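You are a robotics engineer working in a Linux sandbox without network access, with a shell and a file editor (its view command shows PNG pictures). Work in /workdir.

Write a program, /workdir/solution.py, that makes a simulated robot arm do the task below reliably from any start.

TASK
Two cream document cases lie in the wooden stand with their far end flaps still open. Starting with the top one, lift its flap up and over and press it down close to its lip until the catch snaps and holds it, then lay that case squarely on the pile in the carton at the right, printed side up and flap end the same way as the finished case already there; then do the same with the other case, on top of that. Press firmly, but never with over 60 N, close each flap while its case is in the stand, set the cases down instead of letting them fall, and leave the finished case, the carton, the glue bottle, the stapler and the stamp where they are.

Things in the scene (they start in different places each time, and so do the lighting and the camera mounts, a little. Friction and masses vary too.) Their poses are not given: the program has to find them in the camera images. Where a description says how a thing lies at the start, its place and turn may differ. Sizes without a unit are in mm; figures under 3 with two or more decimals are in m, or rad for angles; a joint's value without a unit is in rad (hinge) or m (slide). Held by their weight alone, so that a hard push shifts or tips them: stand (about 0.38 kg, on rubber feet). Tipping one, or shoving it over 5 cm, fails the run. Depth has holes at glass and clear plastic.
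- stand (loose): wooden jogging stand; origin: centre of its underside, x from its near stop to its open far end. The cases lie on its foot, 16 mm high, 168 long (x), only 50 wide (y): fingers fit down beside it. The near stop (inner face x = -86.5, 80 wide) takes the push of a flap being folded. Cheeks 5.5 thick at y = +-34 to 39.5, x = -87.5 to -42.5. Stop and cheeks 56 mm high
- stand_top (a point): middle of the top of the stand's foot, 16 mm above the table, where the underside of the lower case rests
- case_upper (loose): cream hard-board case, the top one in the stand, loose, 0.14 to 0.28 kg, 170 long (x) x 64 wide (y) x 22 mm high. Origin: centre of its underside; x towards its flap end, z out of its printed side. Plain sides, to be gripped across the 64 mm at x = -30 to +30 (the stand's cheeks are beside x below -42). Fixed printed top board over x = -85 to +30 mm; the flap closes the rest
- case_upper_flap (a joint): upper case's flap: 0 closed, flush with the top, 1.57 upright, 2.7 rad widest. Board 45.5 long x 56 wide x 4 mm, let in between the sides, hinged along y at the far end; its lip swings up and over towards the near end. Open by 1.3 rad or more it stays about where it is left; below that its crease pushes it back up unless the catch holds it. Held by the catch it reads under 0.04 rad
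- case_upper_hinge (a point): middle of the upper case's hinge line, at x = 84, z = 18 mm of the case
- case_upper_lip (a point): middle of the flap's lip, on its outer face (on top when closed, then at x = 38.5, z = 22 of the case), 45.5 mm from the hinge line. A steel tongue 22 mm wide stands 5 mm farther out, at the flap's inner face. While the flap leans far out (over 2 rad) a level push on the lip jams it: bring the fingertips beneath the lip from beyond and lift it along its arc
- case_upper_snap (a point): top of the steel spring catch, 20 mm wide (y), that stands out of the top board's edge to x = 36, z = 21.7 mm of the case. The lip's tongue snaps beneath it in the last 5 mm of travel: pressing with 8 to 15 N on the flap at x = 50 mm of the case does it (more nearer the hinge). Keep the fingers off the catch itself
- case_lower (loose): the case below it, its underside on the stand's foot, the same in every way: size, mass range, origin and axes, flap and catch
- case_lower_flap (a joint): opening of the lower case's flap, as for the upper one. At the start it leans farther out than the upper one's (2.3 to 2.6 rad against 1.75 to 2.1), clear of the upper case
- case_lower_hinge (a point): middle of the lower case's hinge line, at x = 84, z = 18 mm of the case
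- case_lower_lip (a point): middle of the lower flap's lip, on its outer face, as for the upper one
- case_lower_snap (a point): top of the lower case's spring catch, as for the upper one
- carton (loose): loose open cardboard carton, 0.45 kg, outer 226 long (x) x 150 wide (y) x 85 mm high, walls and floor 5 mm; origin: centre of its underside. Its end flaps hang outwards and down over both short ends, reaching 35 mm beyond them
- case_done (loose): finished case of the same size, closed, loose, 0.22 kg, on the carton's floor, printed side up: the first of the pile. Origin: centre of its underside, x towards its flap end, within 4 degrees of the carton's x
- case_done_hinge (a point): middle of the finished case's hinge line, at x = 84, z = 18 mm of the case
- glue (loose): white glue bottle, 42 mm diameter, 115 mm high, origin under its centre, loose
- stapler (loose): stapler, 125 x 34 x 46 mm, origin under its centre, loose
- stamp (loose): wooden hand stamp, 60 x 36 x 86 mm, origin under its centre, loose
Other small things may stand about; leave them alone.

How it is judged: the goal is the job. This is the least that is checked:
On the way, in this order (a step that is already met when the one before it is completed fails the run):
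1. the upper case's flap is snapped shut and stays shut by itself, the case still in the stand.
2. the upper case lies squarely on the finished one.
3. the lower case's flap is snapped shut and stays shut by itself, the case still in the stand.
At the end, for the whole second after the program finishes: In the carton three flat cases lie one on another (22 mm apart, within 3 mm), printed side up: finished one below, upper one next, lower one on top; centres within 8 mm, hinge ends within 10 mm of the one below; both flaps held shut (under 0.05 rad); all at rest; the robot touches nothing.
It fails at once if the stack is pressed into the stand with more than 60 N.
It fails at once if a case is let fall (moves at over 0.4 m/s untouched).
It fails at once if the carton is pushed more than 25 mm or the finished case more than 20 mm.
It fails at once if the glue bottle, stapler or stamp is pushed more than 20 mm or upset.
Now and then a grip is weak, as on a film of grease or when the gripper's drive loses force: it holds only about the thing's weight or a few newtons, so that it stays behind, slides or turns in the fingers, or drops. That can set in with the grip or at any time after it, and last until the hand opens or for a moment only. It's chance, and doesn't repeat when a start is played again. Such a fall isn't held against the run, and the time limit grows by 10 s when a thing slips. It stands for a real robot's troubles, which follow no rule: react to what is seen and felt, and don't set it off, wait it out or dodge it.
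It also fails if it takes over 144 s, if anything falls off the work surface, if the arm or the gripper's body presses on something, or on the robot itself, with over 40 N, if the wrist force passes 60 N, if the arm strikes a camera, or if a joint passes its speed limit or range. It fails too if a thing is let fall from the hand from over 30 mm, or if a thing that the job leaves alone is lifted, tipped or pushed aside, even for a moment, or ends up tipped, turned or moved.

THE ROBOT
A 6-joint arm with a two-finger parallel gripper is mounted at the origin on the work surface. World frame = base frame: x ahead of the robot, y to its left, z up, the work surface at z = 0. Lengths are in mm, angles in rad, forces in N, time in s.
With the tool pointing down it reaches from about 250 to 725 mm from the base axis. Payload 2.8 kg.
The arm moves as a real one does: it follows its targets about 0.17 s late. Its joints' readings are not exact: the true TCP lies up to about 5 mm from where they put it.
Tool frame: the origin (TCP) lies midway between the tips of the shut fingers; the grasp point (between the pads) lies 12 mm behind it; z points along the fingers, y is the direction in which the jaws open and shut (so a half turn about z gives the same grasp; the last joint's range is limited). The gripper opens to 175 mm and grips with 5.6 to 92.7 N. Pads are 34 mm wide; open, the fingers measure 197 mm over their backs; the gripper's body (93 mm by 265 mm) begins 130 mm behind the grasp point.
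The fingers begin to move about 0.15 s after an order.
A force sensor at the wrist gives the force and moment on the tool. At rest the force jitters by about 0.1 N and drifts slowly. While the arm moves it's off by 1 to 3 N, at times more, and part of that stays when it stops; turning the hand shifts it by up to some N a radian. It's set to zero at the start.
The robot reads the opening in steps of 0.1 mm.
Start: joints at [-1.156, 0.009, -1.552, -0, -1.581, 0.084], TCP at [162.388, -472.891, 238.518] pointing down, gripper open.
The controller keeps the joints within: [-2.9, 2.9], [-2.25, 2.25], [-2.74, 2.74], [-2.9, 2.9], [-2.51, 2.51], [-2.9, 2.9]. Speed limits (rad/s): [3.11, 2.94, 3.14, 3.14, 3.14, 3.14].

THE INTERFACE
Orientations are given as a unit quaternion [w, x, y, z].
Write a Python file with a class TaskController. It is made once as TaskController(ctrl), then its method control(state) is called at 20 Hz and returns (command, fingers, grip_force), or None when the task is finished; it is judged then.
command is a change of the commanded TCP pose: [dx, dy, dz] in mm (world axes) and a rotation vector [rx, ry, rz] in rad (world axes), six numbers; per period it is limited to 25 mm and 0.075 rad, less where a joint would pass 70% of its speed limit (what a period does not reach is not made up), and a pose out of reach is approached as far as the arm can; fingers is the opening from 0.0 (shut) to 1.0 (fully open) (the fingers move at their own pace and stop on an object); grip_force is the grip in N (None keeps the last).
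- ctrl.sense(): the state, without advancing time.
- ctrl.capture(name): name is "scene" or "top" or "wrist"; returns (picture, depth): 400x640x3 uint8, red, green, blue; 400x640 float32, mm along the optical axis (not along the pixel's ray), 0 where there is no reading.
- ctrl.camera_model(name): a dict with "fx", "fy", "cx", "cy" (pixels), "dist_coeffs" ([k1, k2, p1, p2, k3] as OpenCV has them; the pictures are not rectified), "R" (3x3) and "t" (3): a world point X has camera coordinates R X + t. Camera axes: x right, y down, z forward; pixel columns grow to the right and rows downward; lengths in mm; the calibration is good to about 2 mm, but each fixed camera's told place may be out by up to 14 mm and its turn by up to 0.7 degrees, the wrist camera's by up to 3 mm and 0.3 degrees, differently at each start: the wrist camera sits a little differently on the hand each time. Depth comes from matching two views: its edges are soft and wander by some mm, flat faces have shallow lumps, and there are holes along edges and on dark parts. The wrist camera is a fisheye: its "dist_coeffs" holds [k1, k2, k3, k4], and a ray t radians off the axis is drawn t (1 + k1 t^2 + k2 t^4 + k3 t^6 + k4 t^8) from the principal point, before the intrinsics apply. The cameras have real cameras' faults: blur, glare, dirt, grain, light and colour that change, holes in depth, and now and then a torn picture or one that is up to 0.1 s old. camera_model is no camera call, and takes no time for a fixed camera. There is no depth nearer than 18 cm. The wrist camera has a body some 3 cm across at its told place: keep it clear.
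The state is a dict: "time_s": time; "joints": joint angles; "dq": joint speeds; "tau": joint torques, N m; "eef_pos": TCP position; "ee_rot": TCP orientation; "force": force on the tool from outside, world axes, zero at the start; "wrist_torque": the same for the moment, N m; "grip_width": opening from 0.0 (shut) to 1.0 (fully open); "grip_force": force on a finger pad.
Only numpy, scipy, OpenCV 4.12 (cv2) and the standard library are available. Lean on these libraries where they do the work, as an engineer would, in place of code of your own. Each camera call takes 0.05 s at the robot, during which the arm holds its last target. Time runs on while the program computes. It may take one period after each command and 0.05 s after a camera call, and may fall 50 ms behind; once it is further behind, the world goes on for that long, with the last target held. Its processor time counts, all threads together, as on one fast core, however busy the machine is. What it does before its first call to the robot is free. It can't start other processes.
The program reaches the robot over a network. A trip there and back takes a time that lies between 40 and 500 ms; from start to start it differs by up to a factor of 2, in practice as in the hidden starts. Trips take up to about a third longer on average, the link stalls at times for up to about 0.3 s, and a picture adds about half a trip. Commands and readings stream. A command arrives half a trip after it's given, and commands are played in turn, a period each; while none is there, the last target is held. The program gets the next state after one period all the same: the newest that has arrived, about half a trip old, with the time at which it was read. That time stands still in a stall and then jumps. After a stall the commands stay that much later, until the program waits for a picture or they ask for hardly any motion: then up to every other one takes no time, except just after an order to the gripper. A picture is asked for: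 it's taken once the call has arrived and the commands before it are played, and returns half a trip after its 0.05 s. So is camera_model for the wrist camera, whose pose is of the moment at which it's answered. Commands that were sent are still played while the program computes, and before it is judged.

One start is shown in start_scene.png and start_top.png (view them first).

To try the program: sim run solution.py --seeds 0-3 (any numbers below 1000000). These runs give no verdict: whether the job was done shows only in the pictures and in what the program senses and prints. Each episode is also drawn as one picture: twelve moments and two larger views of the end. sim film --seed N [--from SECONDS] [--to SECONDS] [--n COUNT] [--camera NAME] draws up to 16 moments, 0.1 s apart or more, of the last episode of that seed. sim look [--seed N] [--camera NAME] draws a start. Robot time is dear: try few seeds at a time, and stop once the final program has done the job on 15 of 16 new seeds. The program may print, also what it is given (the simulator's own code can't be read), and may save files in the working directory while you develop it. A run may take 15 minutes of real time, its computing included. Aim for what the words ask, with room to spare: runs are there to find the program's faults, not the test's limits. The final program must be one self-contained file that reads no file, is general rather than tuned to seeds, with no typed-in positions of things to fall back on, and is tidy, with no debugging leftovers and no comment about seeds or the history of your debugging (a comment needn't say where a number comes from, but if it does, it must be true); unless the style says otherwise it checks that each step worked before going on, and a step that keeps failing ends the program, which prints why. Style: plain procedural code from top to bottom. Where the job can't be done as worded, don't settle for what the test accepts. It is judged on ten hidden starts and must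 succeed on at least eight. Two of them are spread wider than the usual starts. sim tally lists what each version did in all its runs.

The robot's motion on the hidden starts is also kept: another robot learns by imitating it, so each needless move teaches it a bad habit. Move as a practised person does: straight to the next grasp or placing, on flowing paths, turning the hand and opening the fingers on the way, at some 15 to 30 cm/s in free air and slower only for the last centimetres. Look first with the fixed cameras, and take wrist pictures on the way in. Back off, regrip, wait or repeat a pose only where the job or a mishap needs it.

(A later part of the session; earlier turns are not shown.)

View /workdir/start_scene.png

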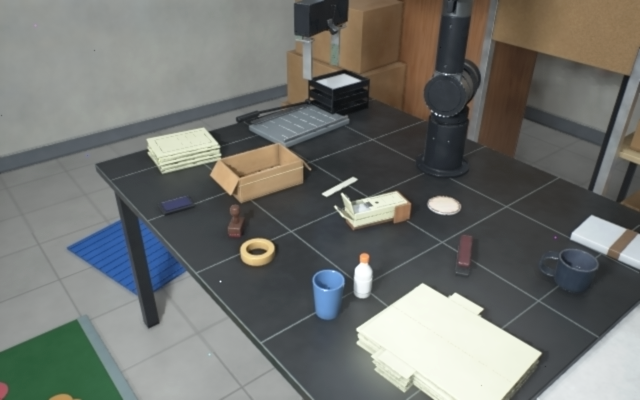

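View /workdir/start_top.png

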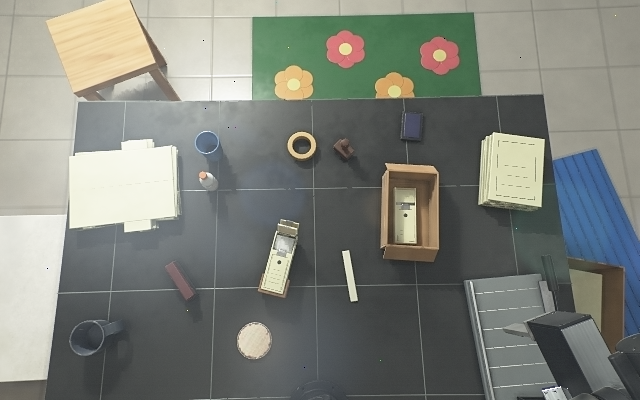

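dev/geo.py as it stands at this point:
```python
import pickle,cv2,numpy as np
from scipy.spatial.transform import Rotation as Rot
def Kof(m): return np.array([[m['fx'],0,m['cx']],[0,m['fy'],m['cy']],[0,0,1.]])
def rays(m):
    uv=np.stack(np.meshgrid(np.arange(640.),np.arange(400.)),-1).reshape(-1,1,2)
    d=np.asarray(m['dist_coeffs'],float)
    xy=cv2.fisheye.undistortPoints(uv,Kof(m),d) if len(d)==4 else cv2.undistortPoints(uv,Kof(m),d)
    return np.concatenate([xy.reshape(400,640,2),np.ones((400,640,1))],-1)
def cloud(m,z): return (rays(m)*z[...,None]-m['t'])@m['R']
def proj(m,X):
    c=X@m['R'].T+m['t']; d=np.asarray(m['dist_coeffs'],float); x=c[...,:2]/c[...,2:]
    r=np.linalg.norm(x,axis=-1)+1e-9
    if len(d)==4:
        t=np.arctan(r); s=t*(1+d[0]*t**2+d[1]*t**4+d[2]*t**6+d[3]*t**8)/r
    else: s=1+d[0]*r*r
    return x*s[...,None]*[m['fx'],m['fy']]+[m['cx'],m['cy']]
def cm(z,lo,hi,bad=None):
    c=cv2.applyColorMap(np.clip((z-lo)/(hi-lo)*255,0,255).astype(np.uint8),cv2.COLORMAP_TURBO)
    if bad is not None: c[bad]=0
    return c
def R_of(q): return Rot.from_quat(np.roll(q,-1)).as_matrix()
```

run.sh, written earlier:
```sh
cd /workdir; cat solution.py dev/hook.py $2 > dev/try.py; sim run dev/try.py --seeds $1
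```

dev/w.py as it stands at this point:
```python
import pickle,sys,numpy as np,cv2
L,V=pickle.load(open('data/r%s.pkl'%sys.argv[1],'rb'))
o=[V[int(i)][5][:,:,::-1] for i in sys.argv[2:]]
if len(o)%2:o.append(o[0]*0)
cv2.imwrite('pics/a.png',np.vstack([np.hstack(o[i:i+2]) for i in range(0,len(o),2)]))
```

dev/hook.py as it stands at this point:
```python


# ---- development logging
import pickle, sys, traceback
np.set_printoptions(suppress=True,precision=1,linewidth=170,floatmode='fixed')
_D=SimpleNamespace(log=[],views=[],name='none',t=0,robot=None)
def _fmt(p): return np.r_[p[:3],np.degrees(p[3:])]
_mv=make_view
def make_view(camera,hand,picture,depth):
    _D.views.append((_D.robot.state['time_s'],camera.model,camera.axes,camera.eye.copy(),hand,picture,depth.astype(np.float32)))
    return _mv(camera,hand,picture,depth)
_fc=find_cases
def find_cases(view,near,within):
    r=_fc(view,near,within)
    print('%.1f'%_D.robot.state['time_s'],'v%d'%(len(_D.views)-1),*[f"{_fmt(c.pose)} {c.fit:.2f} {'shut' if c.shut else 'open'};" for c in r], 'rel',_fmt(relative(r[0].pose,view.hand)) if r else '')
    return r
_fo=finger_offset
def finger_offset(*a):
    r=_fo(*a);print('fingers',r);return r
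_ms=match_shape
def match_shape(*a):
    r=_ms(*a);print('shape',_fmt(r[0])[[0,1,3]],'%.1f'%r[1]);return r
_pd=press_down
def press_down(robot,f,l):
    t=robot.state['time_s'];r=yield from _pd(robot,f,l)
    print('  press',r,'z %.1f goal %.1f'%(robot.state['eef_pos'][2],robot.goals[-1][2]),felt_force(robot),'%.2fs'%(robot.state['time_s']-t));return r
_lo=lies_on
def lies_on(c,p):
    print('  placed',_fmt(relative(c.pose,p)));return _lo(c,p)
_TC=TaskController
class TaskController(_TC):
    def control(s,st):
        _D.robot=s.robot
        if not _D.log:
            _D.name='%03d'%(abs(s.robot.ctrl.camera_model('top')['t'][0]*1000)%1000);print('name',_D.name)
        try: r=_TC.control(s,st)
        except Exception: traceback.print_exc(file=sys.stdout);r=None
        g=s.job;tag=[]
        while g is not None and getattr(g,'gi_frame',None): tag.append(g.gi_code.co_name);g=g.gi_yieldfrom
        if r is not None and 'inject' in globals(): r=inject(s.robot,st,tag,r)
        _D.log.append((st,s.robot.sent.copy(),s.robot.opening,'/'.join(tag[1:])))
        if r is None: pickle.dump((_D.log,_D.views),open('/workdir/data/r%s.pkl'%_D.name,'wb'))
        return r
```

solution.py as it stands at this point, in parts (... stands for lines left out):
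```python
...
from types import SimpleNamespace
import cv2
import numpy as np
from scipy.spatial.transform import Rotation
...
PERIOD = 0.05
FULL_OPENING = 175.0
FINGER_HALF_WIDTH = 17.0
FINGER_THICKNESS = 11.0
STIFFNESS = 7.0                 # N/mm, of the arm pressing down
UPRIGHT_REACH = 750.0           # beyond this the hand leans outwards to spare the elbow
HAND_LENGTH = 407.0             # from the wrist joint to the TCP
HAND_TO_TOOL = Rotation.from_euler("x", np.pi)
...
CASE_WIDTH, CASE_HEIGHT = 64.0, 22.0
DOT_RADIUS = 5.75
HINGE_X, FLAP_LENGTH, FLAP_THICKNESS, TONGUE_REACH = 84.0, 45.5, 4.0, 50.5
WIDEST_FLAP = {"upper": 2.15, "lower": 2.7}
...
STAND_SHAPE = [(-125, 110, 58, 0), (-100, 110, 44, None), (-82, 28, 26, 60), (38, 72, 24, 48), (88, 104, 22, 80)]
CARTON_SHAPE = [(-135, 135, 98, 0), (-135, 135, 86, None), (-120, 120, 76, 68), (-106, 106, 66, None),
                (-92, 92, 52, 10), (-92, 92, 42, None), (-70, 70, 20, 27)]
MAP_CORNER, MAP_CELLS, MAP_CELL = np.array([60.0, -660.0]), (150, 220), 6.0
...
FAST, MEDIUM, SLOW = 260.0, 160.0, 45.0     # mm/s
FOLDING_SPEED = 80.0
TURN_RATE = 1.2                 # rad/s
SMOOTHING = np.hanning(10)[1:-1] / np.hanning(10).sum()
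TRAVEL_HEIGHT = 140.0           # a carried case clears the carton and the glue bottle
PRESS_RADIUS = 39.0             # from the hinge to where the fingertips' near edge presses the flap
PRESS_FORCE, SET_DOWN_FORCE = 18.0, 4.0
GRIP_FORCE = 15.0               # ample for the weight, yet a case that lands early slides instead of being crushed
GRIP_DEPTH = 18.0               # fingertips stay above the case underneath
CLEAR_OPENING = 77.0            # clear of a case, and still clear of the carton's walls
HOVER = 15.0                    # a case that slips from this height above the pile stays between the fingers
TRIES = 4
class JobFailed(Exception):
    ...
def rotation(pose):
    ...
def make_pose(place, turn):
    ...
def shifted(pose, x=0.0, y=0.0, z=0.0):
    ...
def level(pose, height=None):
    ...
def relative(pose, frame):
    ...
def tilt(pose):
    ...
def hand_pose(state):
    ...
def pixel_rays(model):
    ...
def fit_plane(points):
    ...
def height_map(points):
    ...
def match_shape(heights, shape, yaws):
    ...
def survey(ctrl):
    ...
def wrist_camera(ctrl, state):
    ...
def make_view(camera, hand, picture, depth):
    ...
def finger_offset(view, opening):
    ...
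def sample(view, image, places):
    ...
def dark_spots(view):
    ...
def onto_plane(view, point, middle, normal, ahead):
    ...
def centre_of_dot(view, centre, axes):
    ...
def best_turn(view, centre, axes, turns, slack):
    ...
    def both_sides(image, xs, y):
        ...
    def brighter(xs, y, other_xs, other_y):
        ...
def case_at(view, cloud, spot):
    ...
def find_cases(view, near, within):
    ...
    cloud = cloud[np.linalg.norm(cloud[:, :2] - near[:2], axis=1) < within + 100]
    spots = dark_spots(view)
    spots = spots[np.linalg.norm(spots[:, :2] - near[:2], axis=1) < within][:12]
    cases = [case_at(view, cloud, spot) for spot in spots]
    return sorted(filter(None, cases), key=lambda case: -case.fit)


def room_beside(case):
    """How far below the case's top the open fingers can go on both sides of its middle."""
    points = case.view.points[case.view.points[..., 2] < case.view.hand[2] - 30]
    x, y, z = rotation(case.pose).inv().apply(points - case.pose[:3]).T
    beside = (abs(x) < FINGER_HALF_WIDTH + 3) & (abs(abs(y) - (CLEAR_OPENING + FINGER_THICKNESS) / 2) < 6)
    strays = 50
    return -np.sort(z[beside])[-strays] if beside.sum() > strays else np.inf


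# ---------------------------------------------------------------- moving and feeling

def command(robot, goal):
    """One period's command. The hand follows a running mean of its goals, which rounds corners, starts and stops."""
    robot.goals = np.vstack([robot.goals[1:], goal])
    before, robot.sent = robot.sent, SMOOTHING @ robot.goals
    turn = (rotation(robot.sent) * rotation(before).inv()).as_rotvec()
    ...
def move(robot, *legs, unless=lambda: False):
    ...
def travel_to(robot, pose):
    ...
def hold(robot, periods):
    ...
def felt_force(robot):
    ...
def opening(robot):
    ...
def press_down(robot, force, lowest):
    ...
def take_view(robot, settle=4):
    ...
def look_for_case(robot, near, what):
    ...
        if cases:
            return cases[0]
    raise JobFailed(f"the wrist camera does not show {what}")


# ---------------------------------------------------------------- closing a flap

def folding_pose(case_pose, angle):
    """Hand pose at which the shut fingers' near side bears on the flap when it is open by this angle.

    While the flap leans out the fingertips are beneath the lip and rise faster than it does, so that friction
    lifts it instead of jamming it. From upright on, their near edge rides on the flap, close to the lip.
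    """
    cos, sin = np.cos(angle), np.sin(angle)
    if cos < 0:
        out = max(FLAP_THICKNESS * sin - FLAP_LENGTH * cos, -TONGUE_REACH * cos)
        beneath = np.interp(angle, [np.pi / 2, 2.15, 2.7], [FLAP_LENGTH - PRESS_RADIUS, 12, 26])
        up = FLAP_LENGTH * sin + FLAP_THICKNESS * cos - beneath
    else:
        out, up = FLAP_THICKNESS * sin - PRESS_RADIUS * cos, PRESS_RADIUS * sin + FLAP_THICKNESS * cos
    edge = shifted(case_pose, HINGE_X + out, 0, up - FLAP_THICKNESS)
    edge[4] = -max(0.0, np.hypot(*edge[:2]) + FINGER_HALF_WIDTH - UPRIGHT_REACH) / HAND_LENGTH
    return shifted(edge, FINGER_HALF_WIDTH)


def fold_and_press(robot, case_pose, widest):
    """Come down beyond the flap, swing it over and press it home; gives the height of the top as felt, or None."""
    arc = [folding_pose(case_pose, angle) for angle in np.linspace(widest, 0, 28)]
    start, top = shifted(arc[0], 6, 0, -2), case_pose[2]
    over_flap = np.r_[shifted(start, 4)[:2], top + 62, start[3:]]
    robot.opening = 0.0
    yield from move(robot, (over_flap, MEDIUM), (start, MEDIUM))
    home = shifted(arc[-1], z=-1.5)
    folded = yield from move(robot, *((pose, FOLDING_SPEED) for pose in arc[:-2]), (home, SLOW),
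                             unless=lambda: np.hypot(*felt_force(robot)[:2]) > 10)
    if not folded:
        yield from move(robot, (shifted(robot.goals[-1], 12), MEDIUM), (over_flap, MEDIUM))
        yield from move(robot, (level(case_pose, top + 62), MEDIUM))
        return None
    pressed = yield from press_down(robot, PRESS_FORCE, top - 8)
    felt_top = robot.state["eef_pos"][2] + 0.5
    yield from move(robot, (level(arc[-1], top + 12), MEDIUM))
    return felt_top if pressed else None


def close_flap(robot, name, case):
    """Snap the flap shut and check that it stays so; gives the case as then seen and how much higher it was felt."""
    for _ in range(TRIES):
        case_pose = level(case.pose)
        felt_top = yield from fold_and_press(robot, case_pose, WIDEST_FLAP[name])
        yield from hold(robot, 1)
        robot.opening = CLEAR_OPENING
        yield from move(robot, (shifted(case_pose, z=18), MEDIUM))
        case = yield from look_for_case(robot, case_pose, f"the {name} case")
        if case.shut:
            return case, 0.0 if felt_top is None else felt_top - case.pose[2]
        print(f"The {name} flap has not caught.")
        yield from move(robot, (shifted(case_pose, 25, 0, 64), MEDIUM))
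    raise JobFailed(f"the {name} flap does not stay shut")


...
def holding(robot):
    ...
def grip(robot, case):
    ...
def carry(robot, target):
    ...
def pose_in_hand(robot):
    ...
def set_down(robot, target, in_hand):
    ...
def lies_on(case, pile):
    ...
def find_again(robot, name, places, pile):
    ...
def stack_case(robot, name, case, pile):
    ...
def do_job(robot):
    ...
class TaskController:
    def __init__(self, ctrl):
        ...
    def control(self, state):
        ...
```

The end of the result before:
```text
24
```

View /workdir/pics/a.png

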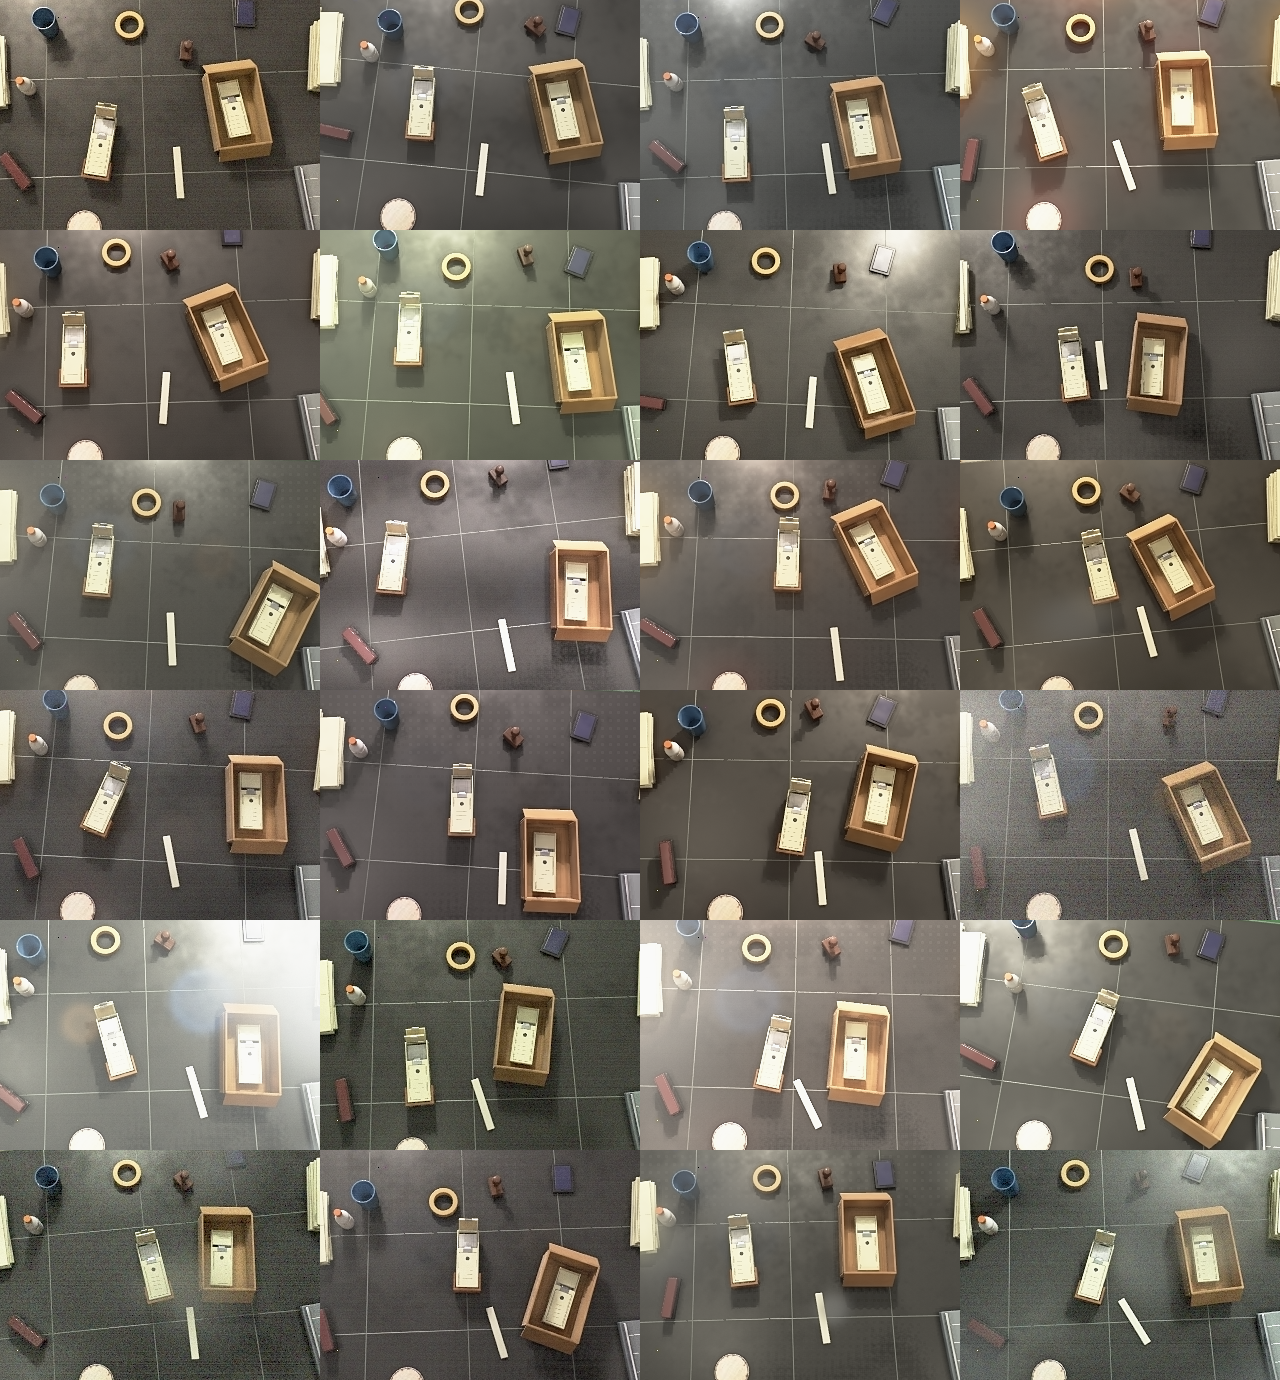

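```bash
cd /workdir; time (for i in $(seq 124 249); do sim look --seed $i --camera top; done > /tmp/l.txt); python - <<'E'
import cv2,numpy as np
f=[l.split()[-1] for l in open('/tmp/l.txt') if 'picture' in l]
o=[cv2.putText(cv2.imread(x)[115:275,180:390].copy(),str(124+i),(2,155),0,.45,(0,255,255)) for i,x in enumerate(f)];print(len(o))
for k in(0,1): cv2.imwrite('/workdir/pics/a%d.png'%k,np.vstack([np.hstack(o[i:i+7]) for i in range(63*k,63*k+63,7)]))
E
rm pics/look_*
```

View /workdir/pics/a0.png

View /workdir/pics/a1.png

```text
126

real	4m4.433s
user	0m3.192s
sys	0m0.860s
```

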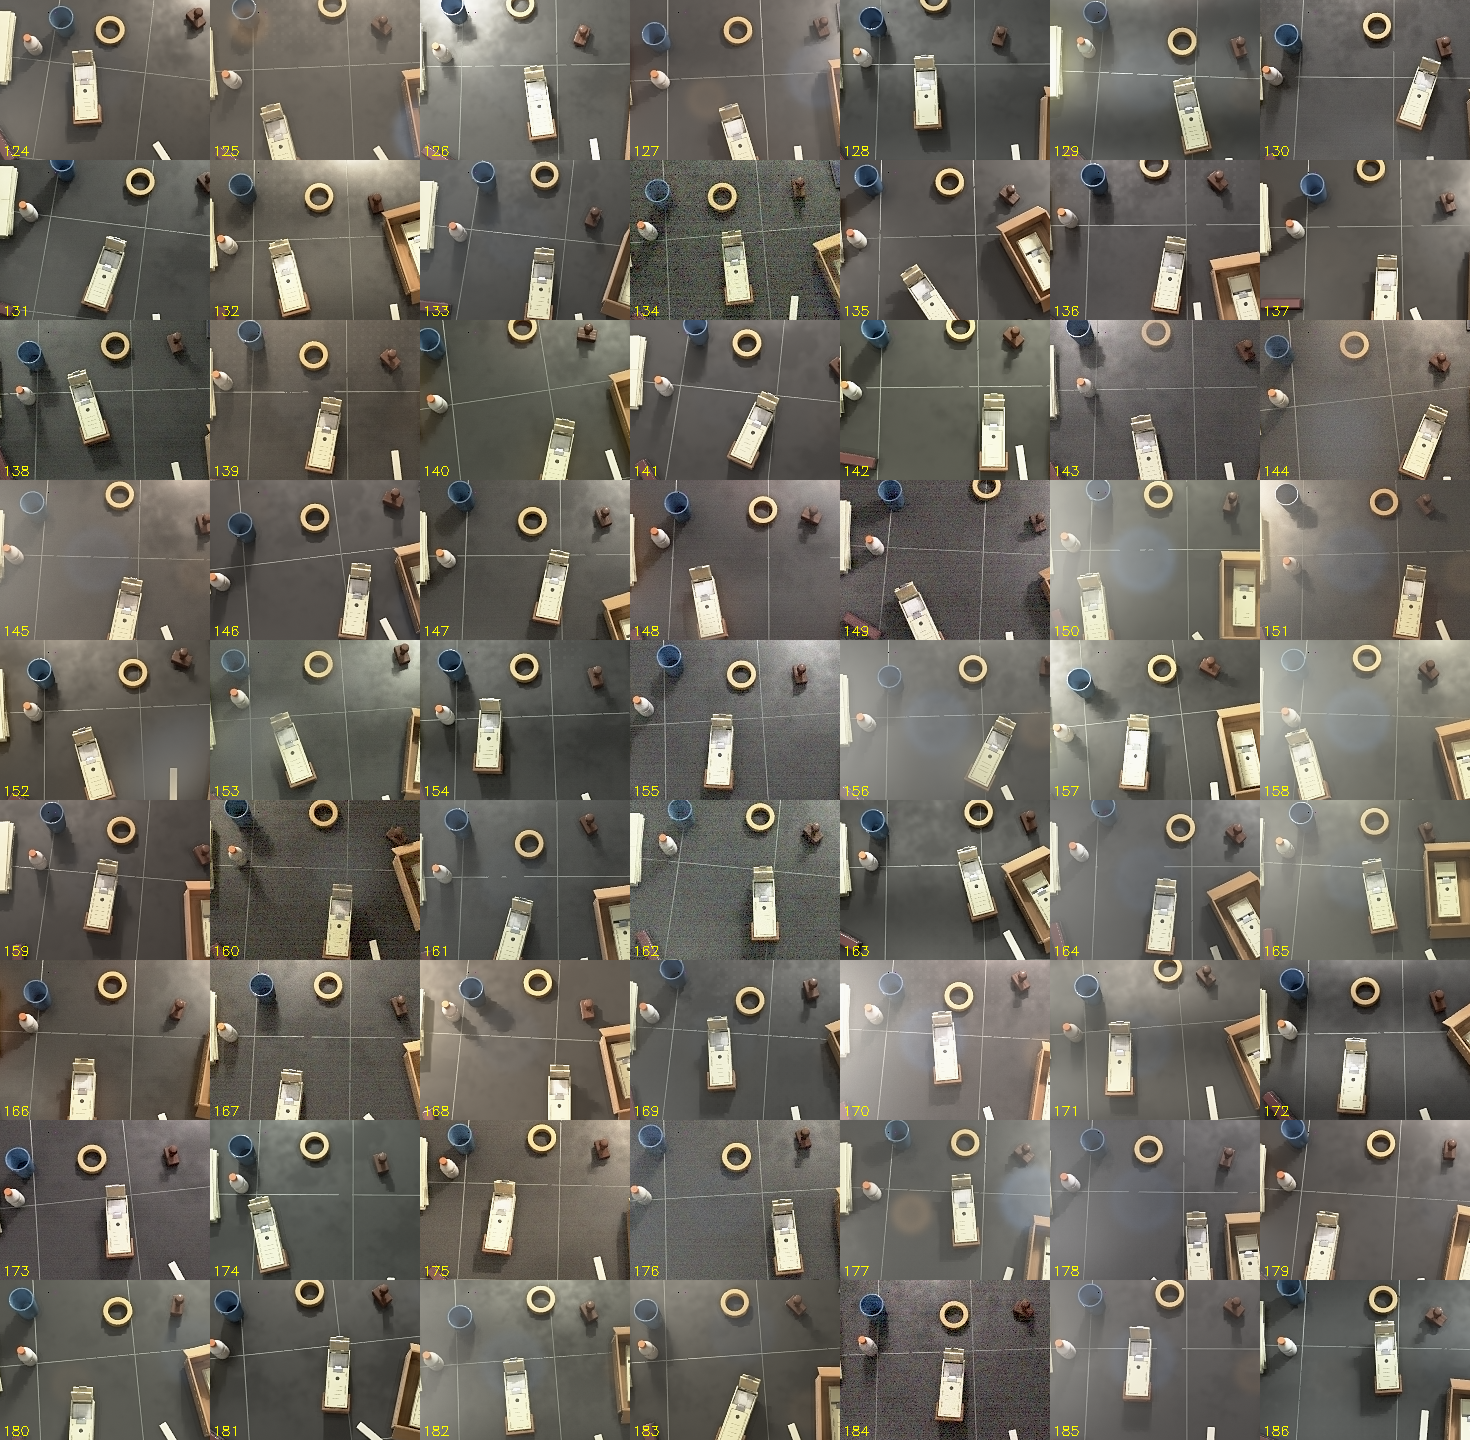

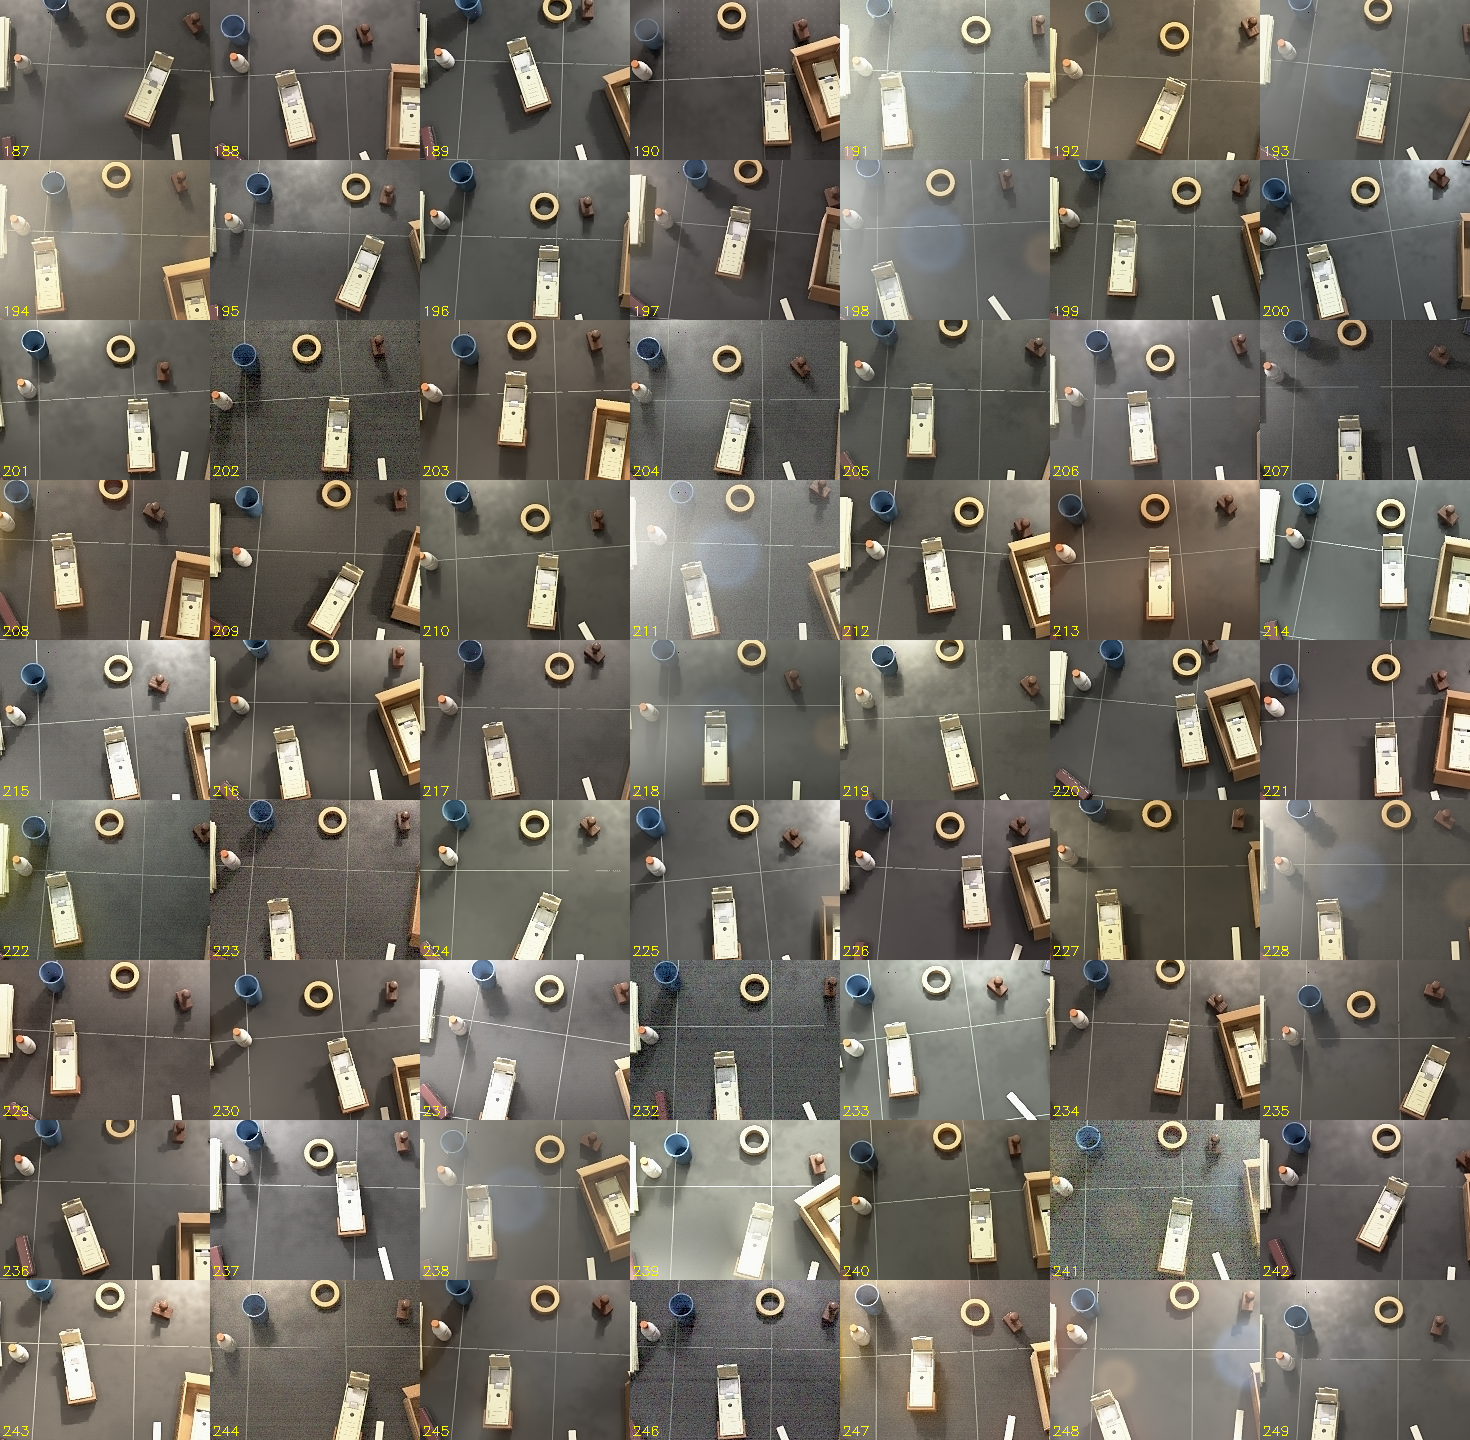

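```bash
cd /workdir; cat > dev/lookonly.py <<'E'
def close_flap(robot,name,case):
    raise JobFailed('look only')
    yield
E
mkdir -p old; cp data/r*.pkl old/; sh dev/run.sh 158,174,194,110,170,214 dev/lookonly.py | grep -v drawn
```

```text
seed 158: ran (8.42 s, 0.29 s of it while the program computed)
  peaks (forces smoothed over 0.04 s; joint_speed as a share of its limit): {'wrist_N': 1.81, 'joint_speed': 0.18}
  printed:
    name 618
    shape [453.0 249.0  22.5] 4.4
    shape [ 477.0 -237.0   15.0] 11.3
    fingers [-1.7 -1.6  0.0]
    3.6 v1 [ 489.3 -214.0   24.7   11.9    0.4   -0.1] 0.81 shut; rel [  78.3   19.6 -115.8   -3.0    0.5   -0.1]
    6.9 v2 [463.2 255.4  59.0  17.8   0.4  -0.1] 0.74 open; rel [-33.1   2.5 -81.5  -4.6   0.5  -0.1]
    Stopping: look only.
seed 174: ran (8.86 s, 0.32 s of it while the program computed)
  peaks (forces smoothed over 0.04 s; joint_speed as a share of its limit): {'wrist_N': 1.86, 'joint_speed': 0.18}
  printed:
    name 766
    shape [501.0 243.0  15.0] 4.3
    shape [ 441.0 -333.0  -22.5] 13.0
    fingers [1.7 0.9 0.0]
    3.6 v1 [ 433.0 -308.7   24.8  -19.3    0.2    0.6] 0.81 shut; rel [  44.1   19.8 -115.1    3.2    0.2    0.6]
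    7.3 v2 [503.3 252.1  58.6  14.2   0.4   0.3] 0.76 open; rel [-40.5   8.5 -81.9  -0.8   0.5   0.2]
    Stopping: look only.
seed 194: ran (9.07 s, 0.33 s of it while the program computed)
  peaks (forces smoothed over 0.04 s; joint_speed as a share of its limit): {'wrist_N': 1.69, 'joint_speed': 0.22}
  printed:
    name 455
    shape [489.0 261.0   7.5] 6.1
    shape [ 417.0 -183.0   15.0] 12.6
    fingers [0.2 2.8 0.0]
    4.1 v1 [ 422.9 -163.6   26.5   10.6   -0.0    0.7] 0.79 shut; rel [  70.9   17.8 -114.0   -4.3    0.0    0.7]
    7.5 v2 [490.9 267.4  60.2   8.9   0.2   0.2] 0.75 open; rel [-42.3   6.3 -80.2   1.5   0.3   0.2]
    Stopping: look only.
seed 110: ran (7.97 s, 0.36 s of it while the program computed)
  peaks (forces smoothed over 0.04 s; joint_speed as a share of its limit): {'wrist_N': 1.84, 'joint_speed': 0.25}
  printed:
    name 638
    shape [555.0  15.0   0.0] 3.4
    shape [ 585.0 -243.0   22.5] 13.6
    fingers [-2.3  0.3  0.0]
    4.0 v1 [ 611.6 -234.9   25.3   26.5   -0.1    0.2] 0.76 shut; rel [  88.2   -2.3 -115.4    4.0   -0.0    0.3]
    6.4 v2 [575.1  19.6  59.3  -2.4   0.3   0.2] 0.75 open; rel [-25.1   5.1 -81.1  -2.4   0.3   0.2]
    Stopping: look only.
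seed 170: ran (7.78 s, 0.27 s of it while the program computed)
  peaks (forces smoothed over 0.04 s; joint_speed as a share of its limit): {'wrist_N': 1.87, 'joint_speed': 0.18}
  printed:
    name 264
    shape [579.0 123.0   7.5] 3.1
    shape [ 477.0 -225.0   -7.5] 12.1
    fingers [0.8 2.5 0.0]
    3.5 v1 [ 471.2 -223.5   24.7   -7.1    0.1    0.3] 0.80 shut; rel [  54.2    1.4 -115.8    0.5    0.1    0.4]
    6.3 v2 [581.9 110.7  58.1   8.3   0.3   0.2] 0.69 open; rel [-43.9 -12.1 -82.5   0.8   0.4   0.2]
    Stopping: look only.
seed 214: ran (7.62 s, 0.25 s of it while the program computed)
  peaks (forces smoothed over 0.04 s; joint_speed as a share of its limit): {'wrist_N': 1.84, 'joint_speed': 0.17}
  printed:
    name 346
    shape [561.0  27.0   7.5] 3.8
    shape [ 561.0 -183.0    0.0] 11.3
    fingers [-0.1 -0.4  0.0]
    3.9 v1 [ 572.4 -172.0   21.3   -0.3    0.6    0.1] 0.84 shut; rel [  71.6   11.7 -119.4   -0.2    0.6    0.1]
    6.2 v2 [567.0  33.5  55.8   8.3   0.4  -0.3] 0.70 open; rel [-38.2   6.2 -84.6   0.9   0.4  -0.3]
    Stopping: look only.
6 run
```

```bash
cd /workdir; cat > dev/obs.py <<'E'
import sys,glob,pickle;sys.path.insert(0,'.');sys.path.insert(0,'dev')
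from solution import *
from geo import cm
rays=None;o=[]
for n in ['618','766','455','638','264','346']:
    L,V=pickle.load(open('data/r%s.pkl'%n,'rb'))
    t,m,ax,eye,hand,im,z=V[-1]
    if rays is None: rays=pixel_rays(m)
    v=make_view(SimpleNamespace(model=m,rays=rays,axes=ax,eye=eye),hand,im,z)
    c=find_cases(v,hand,90)[0];P=rotation(level(c.pose)).inv().apply(v.points[z>0]-c.pose[:3])+[0,0,60]
    P=P[(P[:,0]>60)&(P[:,0]<220)&(abs(P[:,1])<60)&(P[:,2]<130)&(P[:,2]>-5)];P=P[np.argsort(P[:,2])]
    a=np.zeros((400,300,3),np.uint8);b=np.zeros((340,400,3),np.uint8);col=cm(P[:,2:],0,120)[:,0]
    for p,k in zip(P,col):
        cv2.circle(a,(int((60-p[1])*2.5),int((220-p[0])*2.5)),1,k.tolist(),-1)
        if abs(p[1])<14: cv2.circle(b,(int((p[0]-60)*2.5),int((130-p[2])*2.5)),1,k.tolist(),-1)
    cv2.rectangle(a,(int(49*2.5),int(50*2.5)),(int(71*2.5),int(84*2.5)),(255,255,255))
    for x in range(60,220,20): cv2.putText(b,str(x),(int((x-60)*2.5),338),0,.35,(255,255,255))
    for x in range(20,130,20): cv2.putText(b,str(x),(0,int((130-x)*2.5)),0,.35,(255,255,255))
    o.append(np.hstack([cv2.resize(im[30:230,260:410,::-1],None,fx=2,fy=2),a,np.vstack([b,np.zeros((60,400,3),np.uint8)])]))
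cv2.imwrite('pics/a.png',np.vstack([np.hstack(o[i:i+2]) for i in(0,2,4)]))
E
python dev/obs.py
```

View /workdir/pics/a.png

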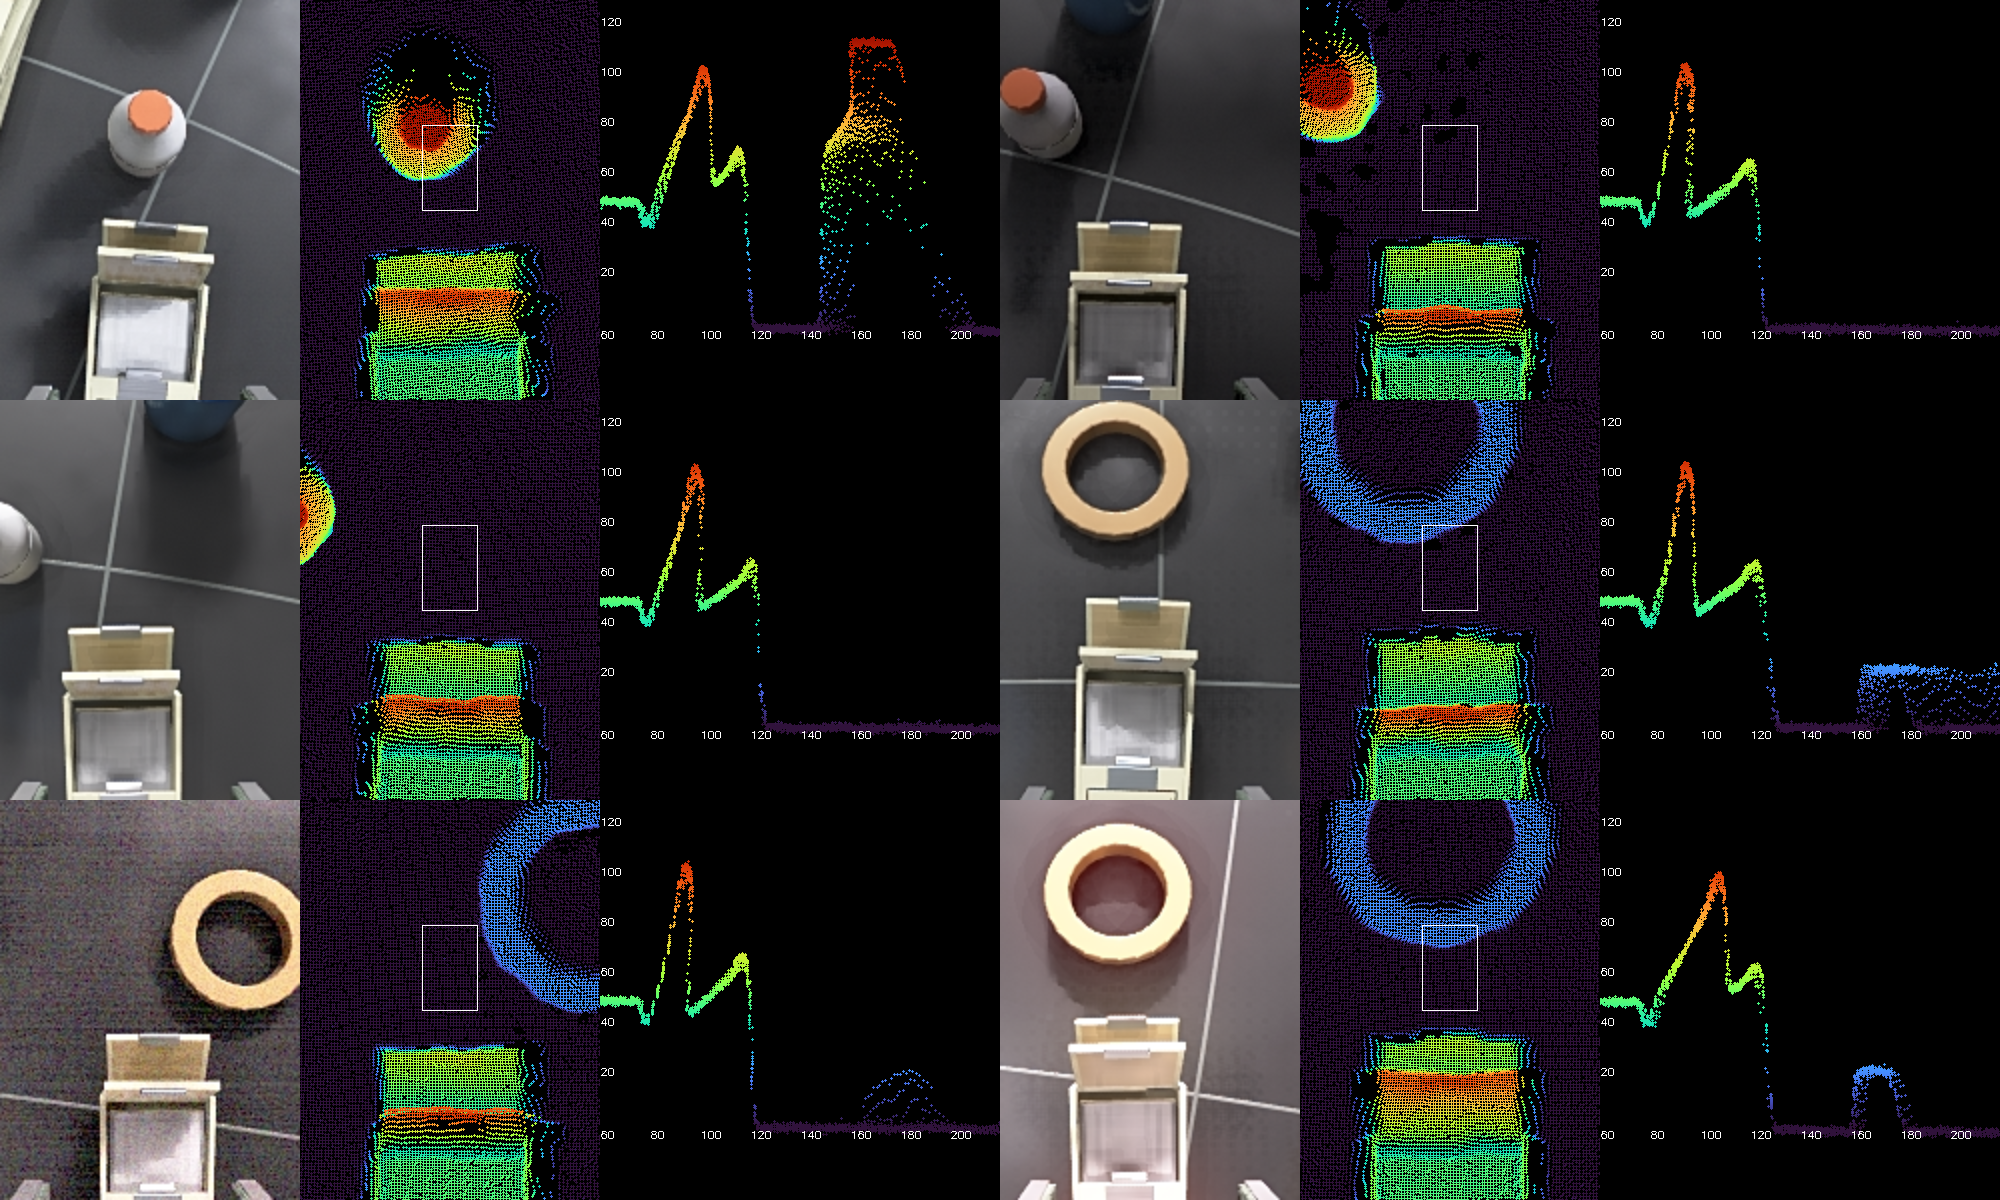

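```bash
cd /workdir; python - <<'E'
s=open('solution.py').read()
def rep(a,b,n=1):
    global s
    assert s.count(a)>=1,a
    s=s.replace(a,b)
a=s.index("def room_beside");b=s.index("# ---------------------------------------------------------------- moving and feeling")
s=s[:a]+'''def points_around(case):
    """The x, y and z, in the case's frame, of what was seen with it well below the fingers."""
    points = case.view.points[case.view.points[..., 2] < case.view.hand[2] - 15]
    return rotation(case.pose).inv().apply(points - case.pose[:3]).T


def room_beside(case):
    """How far below the case's top the open fingers can go on both sides of its middle."""
    x, y, z = points_around(case)
    beside = (abs(x) < FINGER_HALF_WIDTH + 3) & (abs(abs(y) - (CLEAR_OPENING + FINGER_THICKNESS) / 2) < 6)
    strays = 50
    return -np.sort(z[beside])[-strays] if beside.sum() > strays else np.inf


'''+s[b:]
a=s.index("def folding_pose");b=s.index("    if not folded:")
s=s[:a]+'''def overhang(angle):
    """How far beyond its hinge a flap that leans out reaches, with its lip or its tongue."""
    return np.maximum(FLAP_THICKNESS * np.sin(angle) - FLAP_LENGTH * np.cos(angle), -TONGUE_REACH * np.cos(angle))


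def flap_angle(case, widest):
    """The flap's opening, judged from its overhang and erring on the wide side."""
    x, y, z = points_around(case)
    out, up = x - HINGE_X, z + FLAP_THICKNESS
    flap = (abs(y) < 22) & (np.hypot(out, up) < TONGUE_REACH + 4) & (up > 0.55 * FLAP_LENGTH * np.sin(widest))
    if flap.sum() < 30:
        return widest
    angles = np.linspace(1.7, widest, 20)
    return np.interp(np.percentile(out[flap], 99) + 3, overhang(angles), angles)


def fingertip_edge(angle):
    """The x and z, in the case's frame, of the shut fingertips' near edge when they hold the flap at this angle.

    While the flap leans out the fingertips are beneath the lip and rise faster than it does, so that friction
    lifts it instead of jamming it. From upright on, their near edge rides on the flap, close to the lip.
    """
    cos, sin = np.cos(angle), np.sin(angle)
    if cos < 0:
        beneath = np.interp(angle, [np.pi / 2, 2.15, 2.7], [FLAP_LENGTH - PRESS_RADIUS, 12, 22])
        out, up = overhang(angle), FLAP_LENGTH * sin + FLAP_THICKNESS * cos - beneath
    else:
        out, up = FLAP_THICKNESS * sin - PRESS_RADIUS * cos, PRESS_RADIUS * sin + FLAP_THICKNESS * cos
    return HINGE_X + out, up - FLAP_THICKNESS


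def side_step(case, edge_x, edge_z):
    """How far off the flap's middle the fingers must come down to keep clear of what stands beyond it."""
    x, y, z = points_around(case)
    other = (x > HINGE_X) & (z > edge_z - 4) & ((x > HINGE_X + TONGUE_REACH - 2) | (abs(y) > 44))
    x, y = x[other], y[other]
    steps = np.array(sorted(range(-30, 31, 5), key=abs))
    strays = 8
    if len(x) <= strays:
        return 0.0
    gaps = np.hypot((x - edge_x - 2 * FINGER_HALF_WIDTH).clip(0), (abs(y - steps[:, None]) - FINGER_THICKNESS).clip(0))
    clearances = np.sort(gaps, axis=1)[:, strays].clip(0, 8)
    if clearances.max() < 1.5:
        raise JobFailed("there is no room for the fingers beyond the flap")
    return steps[clearances.argmax()]


def hand_for_edge(case_pose, x, y, z):
    """The hand pose that puts the shut fingertips' near edge at this point of the case's frame."""
    edge = shifted(case_pose, x, y, z)
    edge[4] = -max(0.0, np.hypot(*edge[:2]) + FINGER_HALF_WIDTH - UPRIGHT_REACH) / HAND_LENGTH
    return shifted(edge, FINGER_HALF_WIDTH)


def fold_and_press(robot, case, widest):
    """Come down beyond the flap, swing it over and press it home; gives the height of the top as felt, or None."""
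    case_pose, top = level(case.pose), case.pose[2]
    angles = np.linspace(flap_angle(case, widest), 0, 28)
    xs, zs = np.transpose([fingertip_edge(angle) for angle in angles])
    side = side_step(case, xs[0] + 3, zs[0])
    arc = [hand_for_edge(case_pose, *point) for point in zip(xs, np.interp(angles, [0.5, 1.6], [0, side]), zs)]
    start = hand_for_edge(case_pose, xs[0] + 3, side, zs[0] - 2)
    over_flap = np.r_[start[:2], TRAVEL_HEIGHT - 10, start[3:]]
    home = shifted(arc[-1], z=-1.5)

    robot.opening = 0.0
    yield from move(robot, (over_flap, MEDIUM), (start, MEDIUM))
    folded = yield from move(robot, *((pose, FOLDING_SPEED) for pose in arc[:-2]), (home, SLOW),
                             unless=lambda: np.hypot(*felt_force(robot)[:2]) > 10)
'''+s[b:]
rep('''        yield from move(robot, (shifted(robot.goals[-1], 12), MEDIUM), (over_flap, MEDIUM))
        yield from move(robot, (level(case_pose, top + 62), MEDIUM))
''','''        backed_off = np.r_[start[:2], robot.goals[-1, 2] + 10, start[3:]]
        yield from move(robot, (backed_off, MEDIUM), (over_flap, MEDIUM), (level(case_pose, over_flap[2]), MEDIUM))
''')
rep("fold_and_press(robot, case_pose, WIDEST_FLAP[name])","fold_and_press(robot, case, WIDEST_FLAP[name])")
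rep("(shifted(case_pose, 25, 0, 64), MEDIUM))","(level(shifted(case_pose, 25), TRAVEL_HEIGHT - 20), MEDIUM))")
open('solution.py','w').write(s)
h=open('dev/hook.py').read()
h=h.replace("_TC=TaskController","""_fa=flap_angle
def flap_angle(*a):
    r=_fa(*a);print('  flap %.2f'%r);return r
_ss=side_step
def side_step(*a):
    r=_ss(*a);print('  side',r);return r
_rb=room_beside
def room_beside(*a):
    r=_rb(*a);print('  room %.1f'%r);return r
_TC=TaskController""")
open('dev/hook.py','w').write(h)
E
cat > dev/t.py <<'E'
import sys,glob,pickle;sys.path.insert(0,'.')
from solution import *
rays=None
for f in sorted(glob.glob('data/r*.pkl')):
    L,V=pickle.load(open(f,'rb'));r=[];k=0
    for i,(t,m,ax,eye,hand,im,z) in enumerate(V[1:]):
        if rays is None: rays=pixel_rays(m)
        c=find_cases(make_view(SimpleNamespace(model=m,rays=rays,axes=ax,eye=eye),hand,im,z),hand,90)
        if not c: continue
        c=c[0]
        if not c.shut:
            a=flap_angle(c,[2.15,2.7][min(k,1)]);k+=1;x,z=fingertip_edge(a);r.append('flap %.2f side %d'%(a,side_step(c,x+3,z)))
        elif abs(hand[2]-c.pose[2]-18)<4 or hand[2]>130 and hand[2]-c.pose[2]>40: r.append('room %.0f'%room_beside(c))
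    print(f,*r,sep=' | ')
E
python dev/t.py
```

```text
data/r000.pkl | room 21 | flap 2.15 side 0 | room 32 | room 55 | room 42 | flap 2.42 side 0 | room 26 | room 42 | room 21 | room 56
data/r044.pkl | room 21 | flap 1.97 side 0 | room 47 | room 56 | room 42 | flap 2.60 side 0 | room 23 | room 37 | room 60
data/r264.pkl | room 21 | flap 1.84 side 0
data/r331.pkl | flap 1.94 side 0 | room 56 | room 42 | flap 2.65 side 0 | room 22 | room 62
data/r346.pkl | room 21 | flap 2.15 side 0
data/r455.pkl | room 21 | flap 1.95 side 0
data/r569.pkl | room 21 | flap 1.96 side 0 | room 39 | room 21 | room 21 | room 41 | flap 2.65 side 0 | room 22 | room 55 | room 56
data/r618.pkl | room 21 | flap 2.02 side 0
data/r638.pkl | room 21 | flap 1.86 side 0
data/r736.pkl | room 21 | flap 1.81 side 0 | room 44 | room 27 | room 42 | flap 2.67 side 0 | room 15 | room 59
data/r766.pkl | room 21 | flap 1.85 side 0
data/r794.pkl
data/r815.pkl | room 21 | flap 2.00 side 0 | room 27 | room 41 | room 42 | flap 2.60 side 0 | room 18 | room -42 | room -22
data/r843.pkl | room 21 | flap 2.00 side 0 | room 37 | room 21 | flap 2.70 side 0 | room 21
data/r971.pkl | room 21 | flap 1.94 side 0 | room 45 | room 37 | flap 2.53 side 0 | room 17 | room 62
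```

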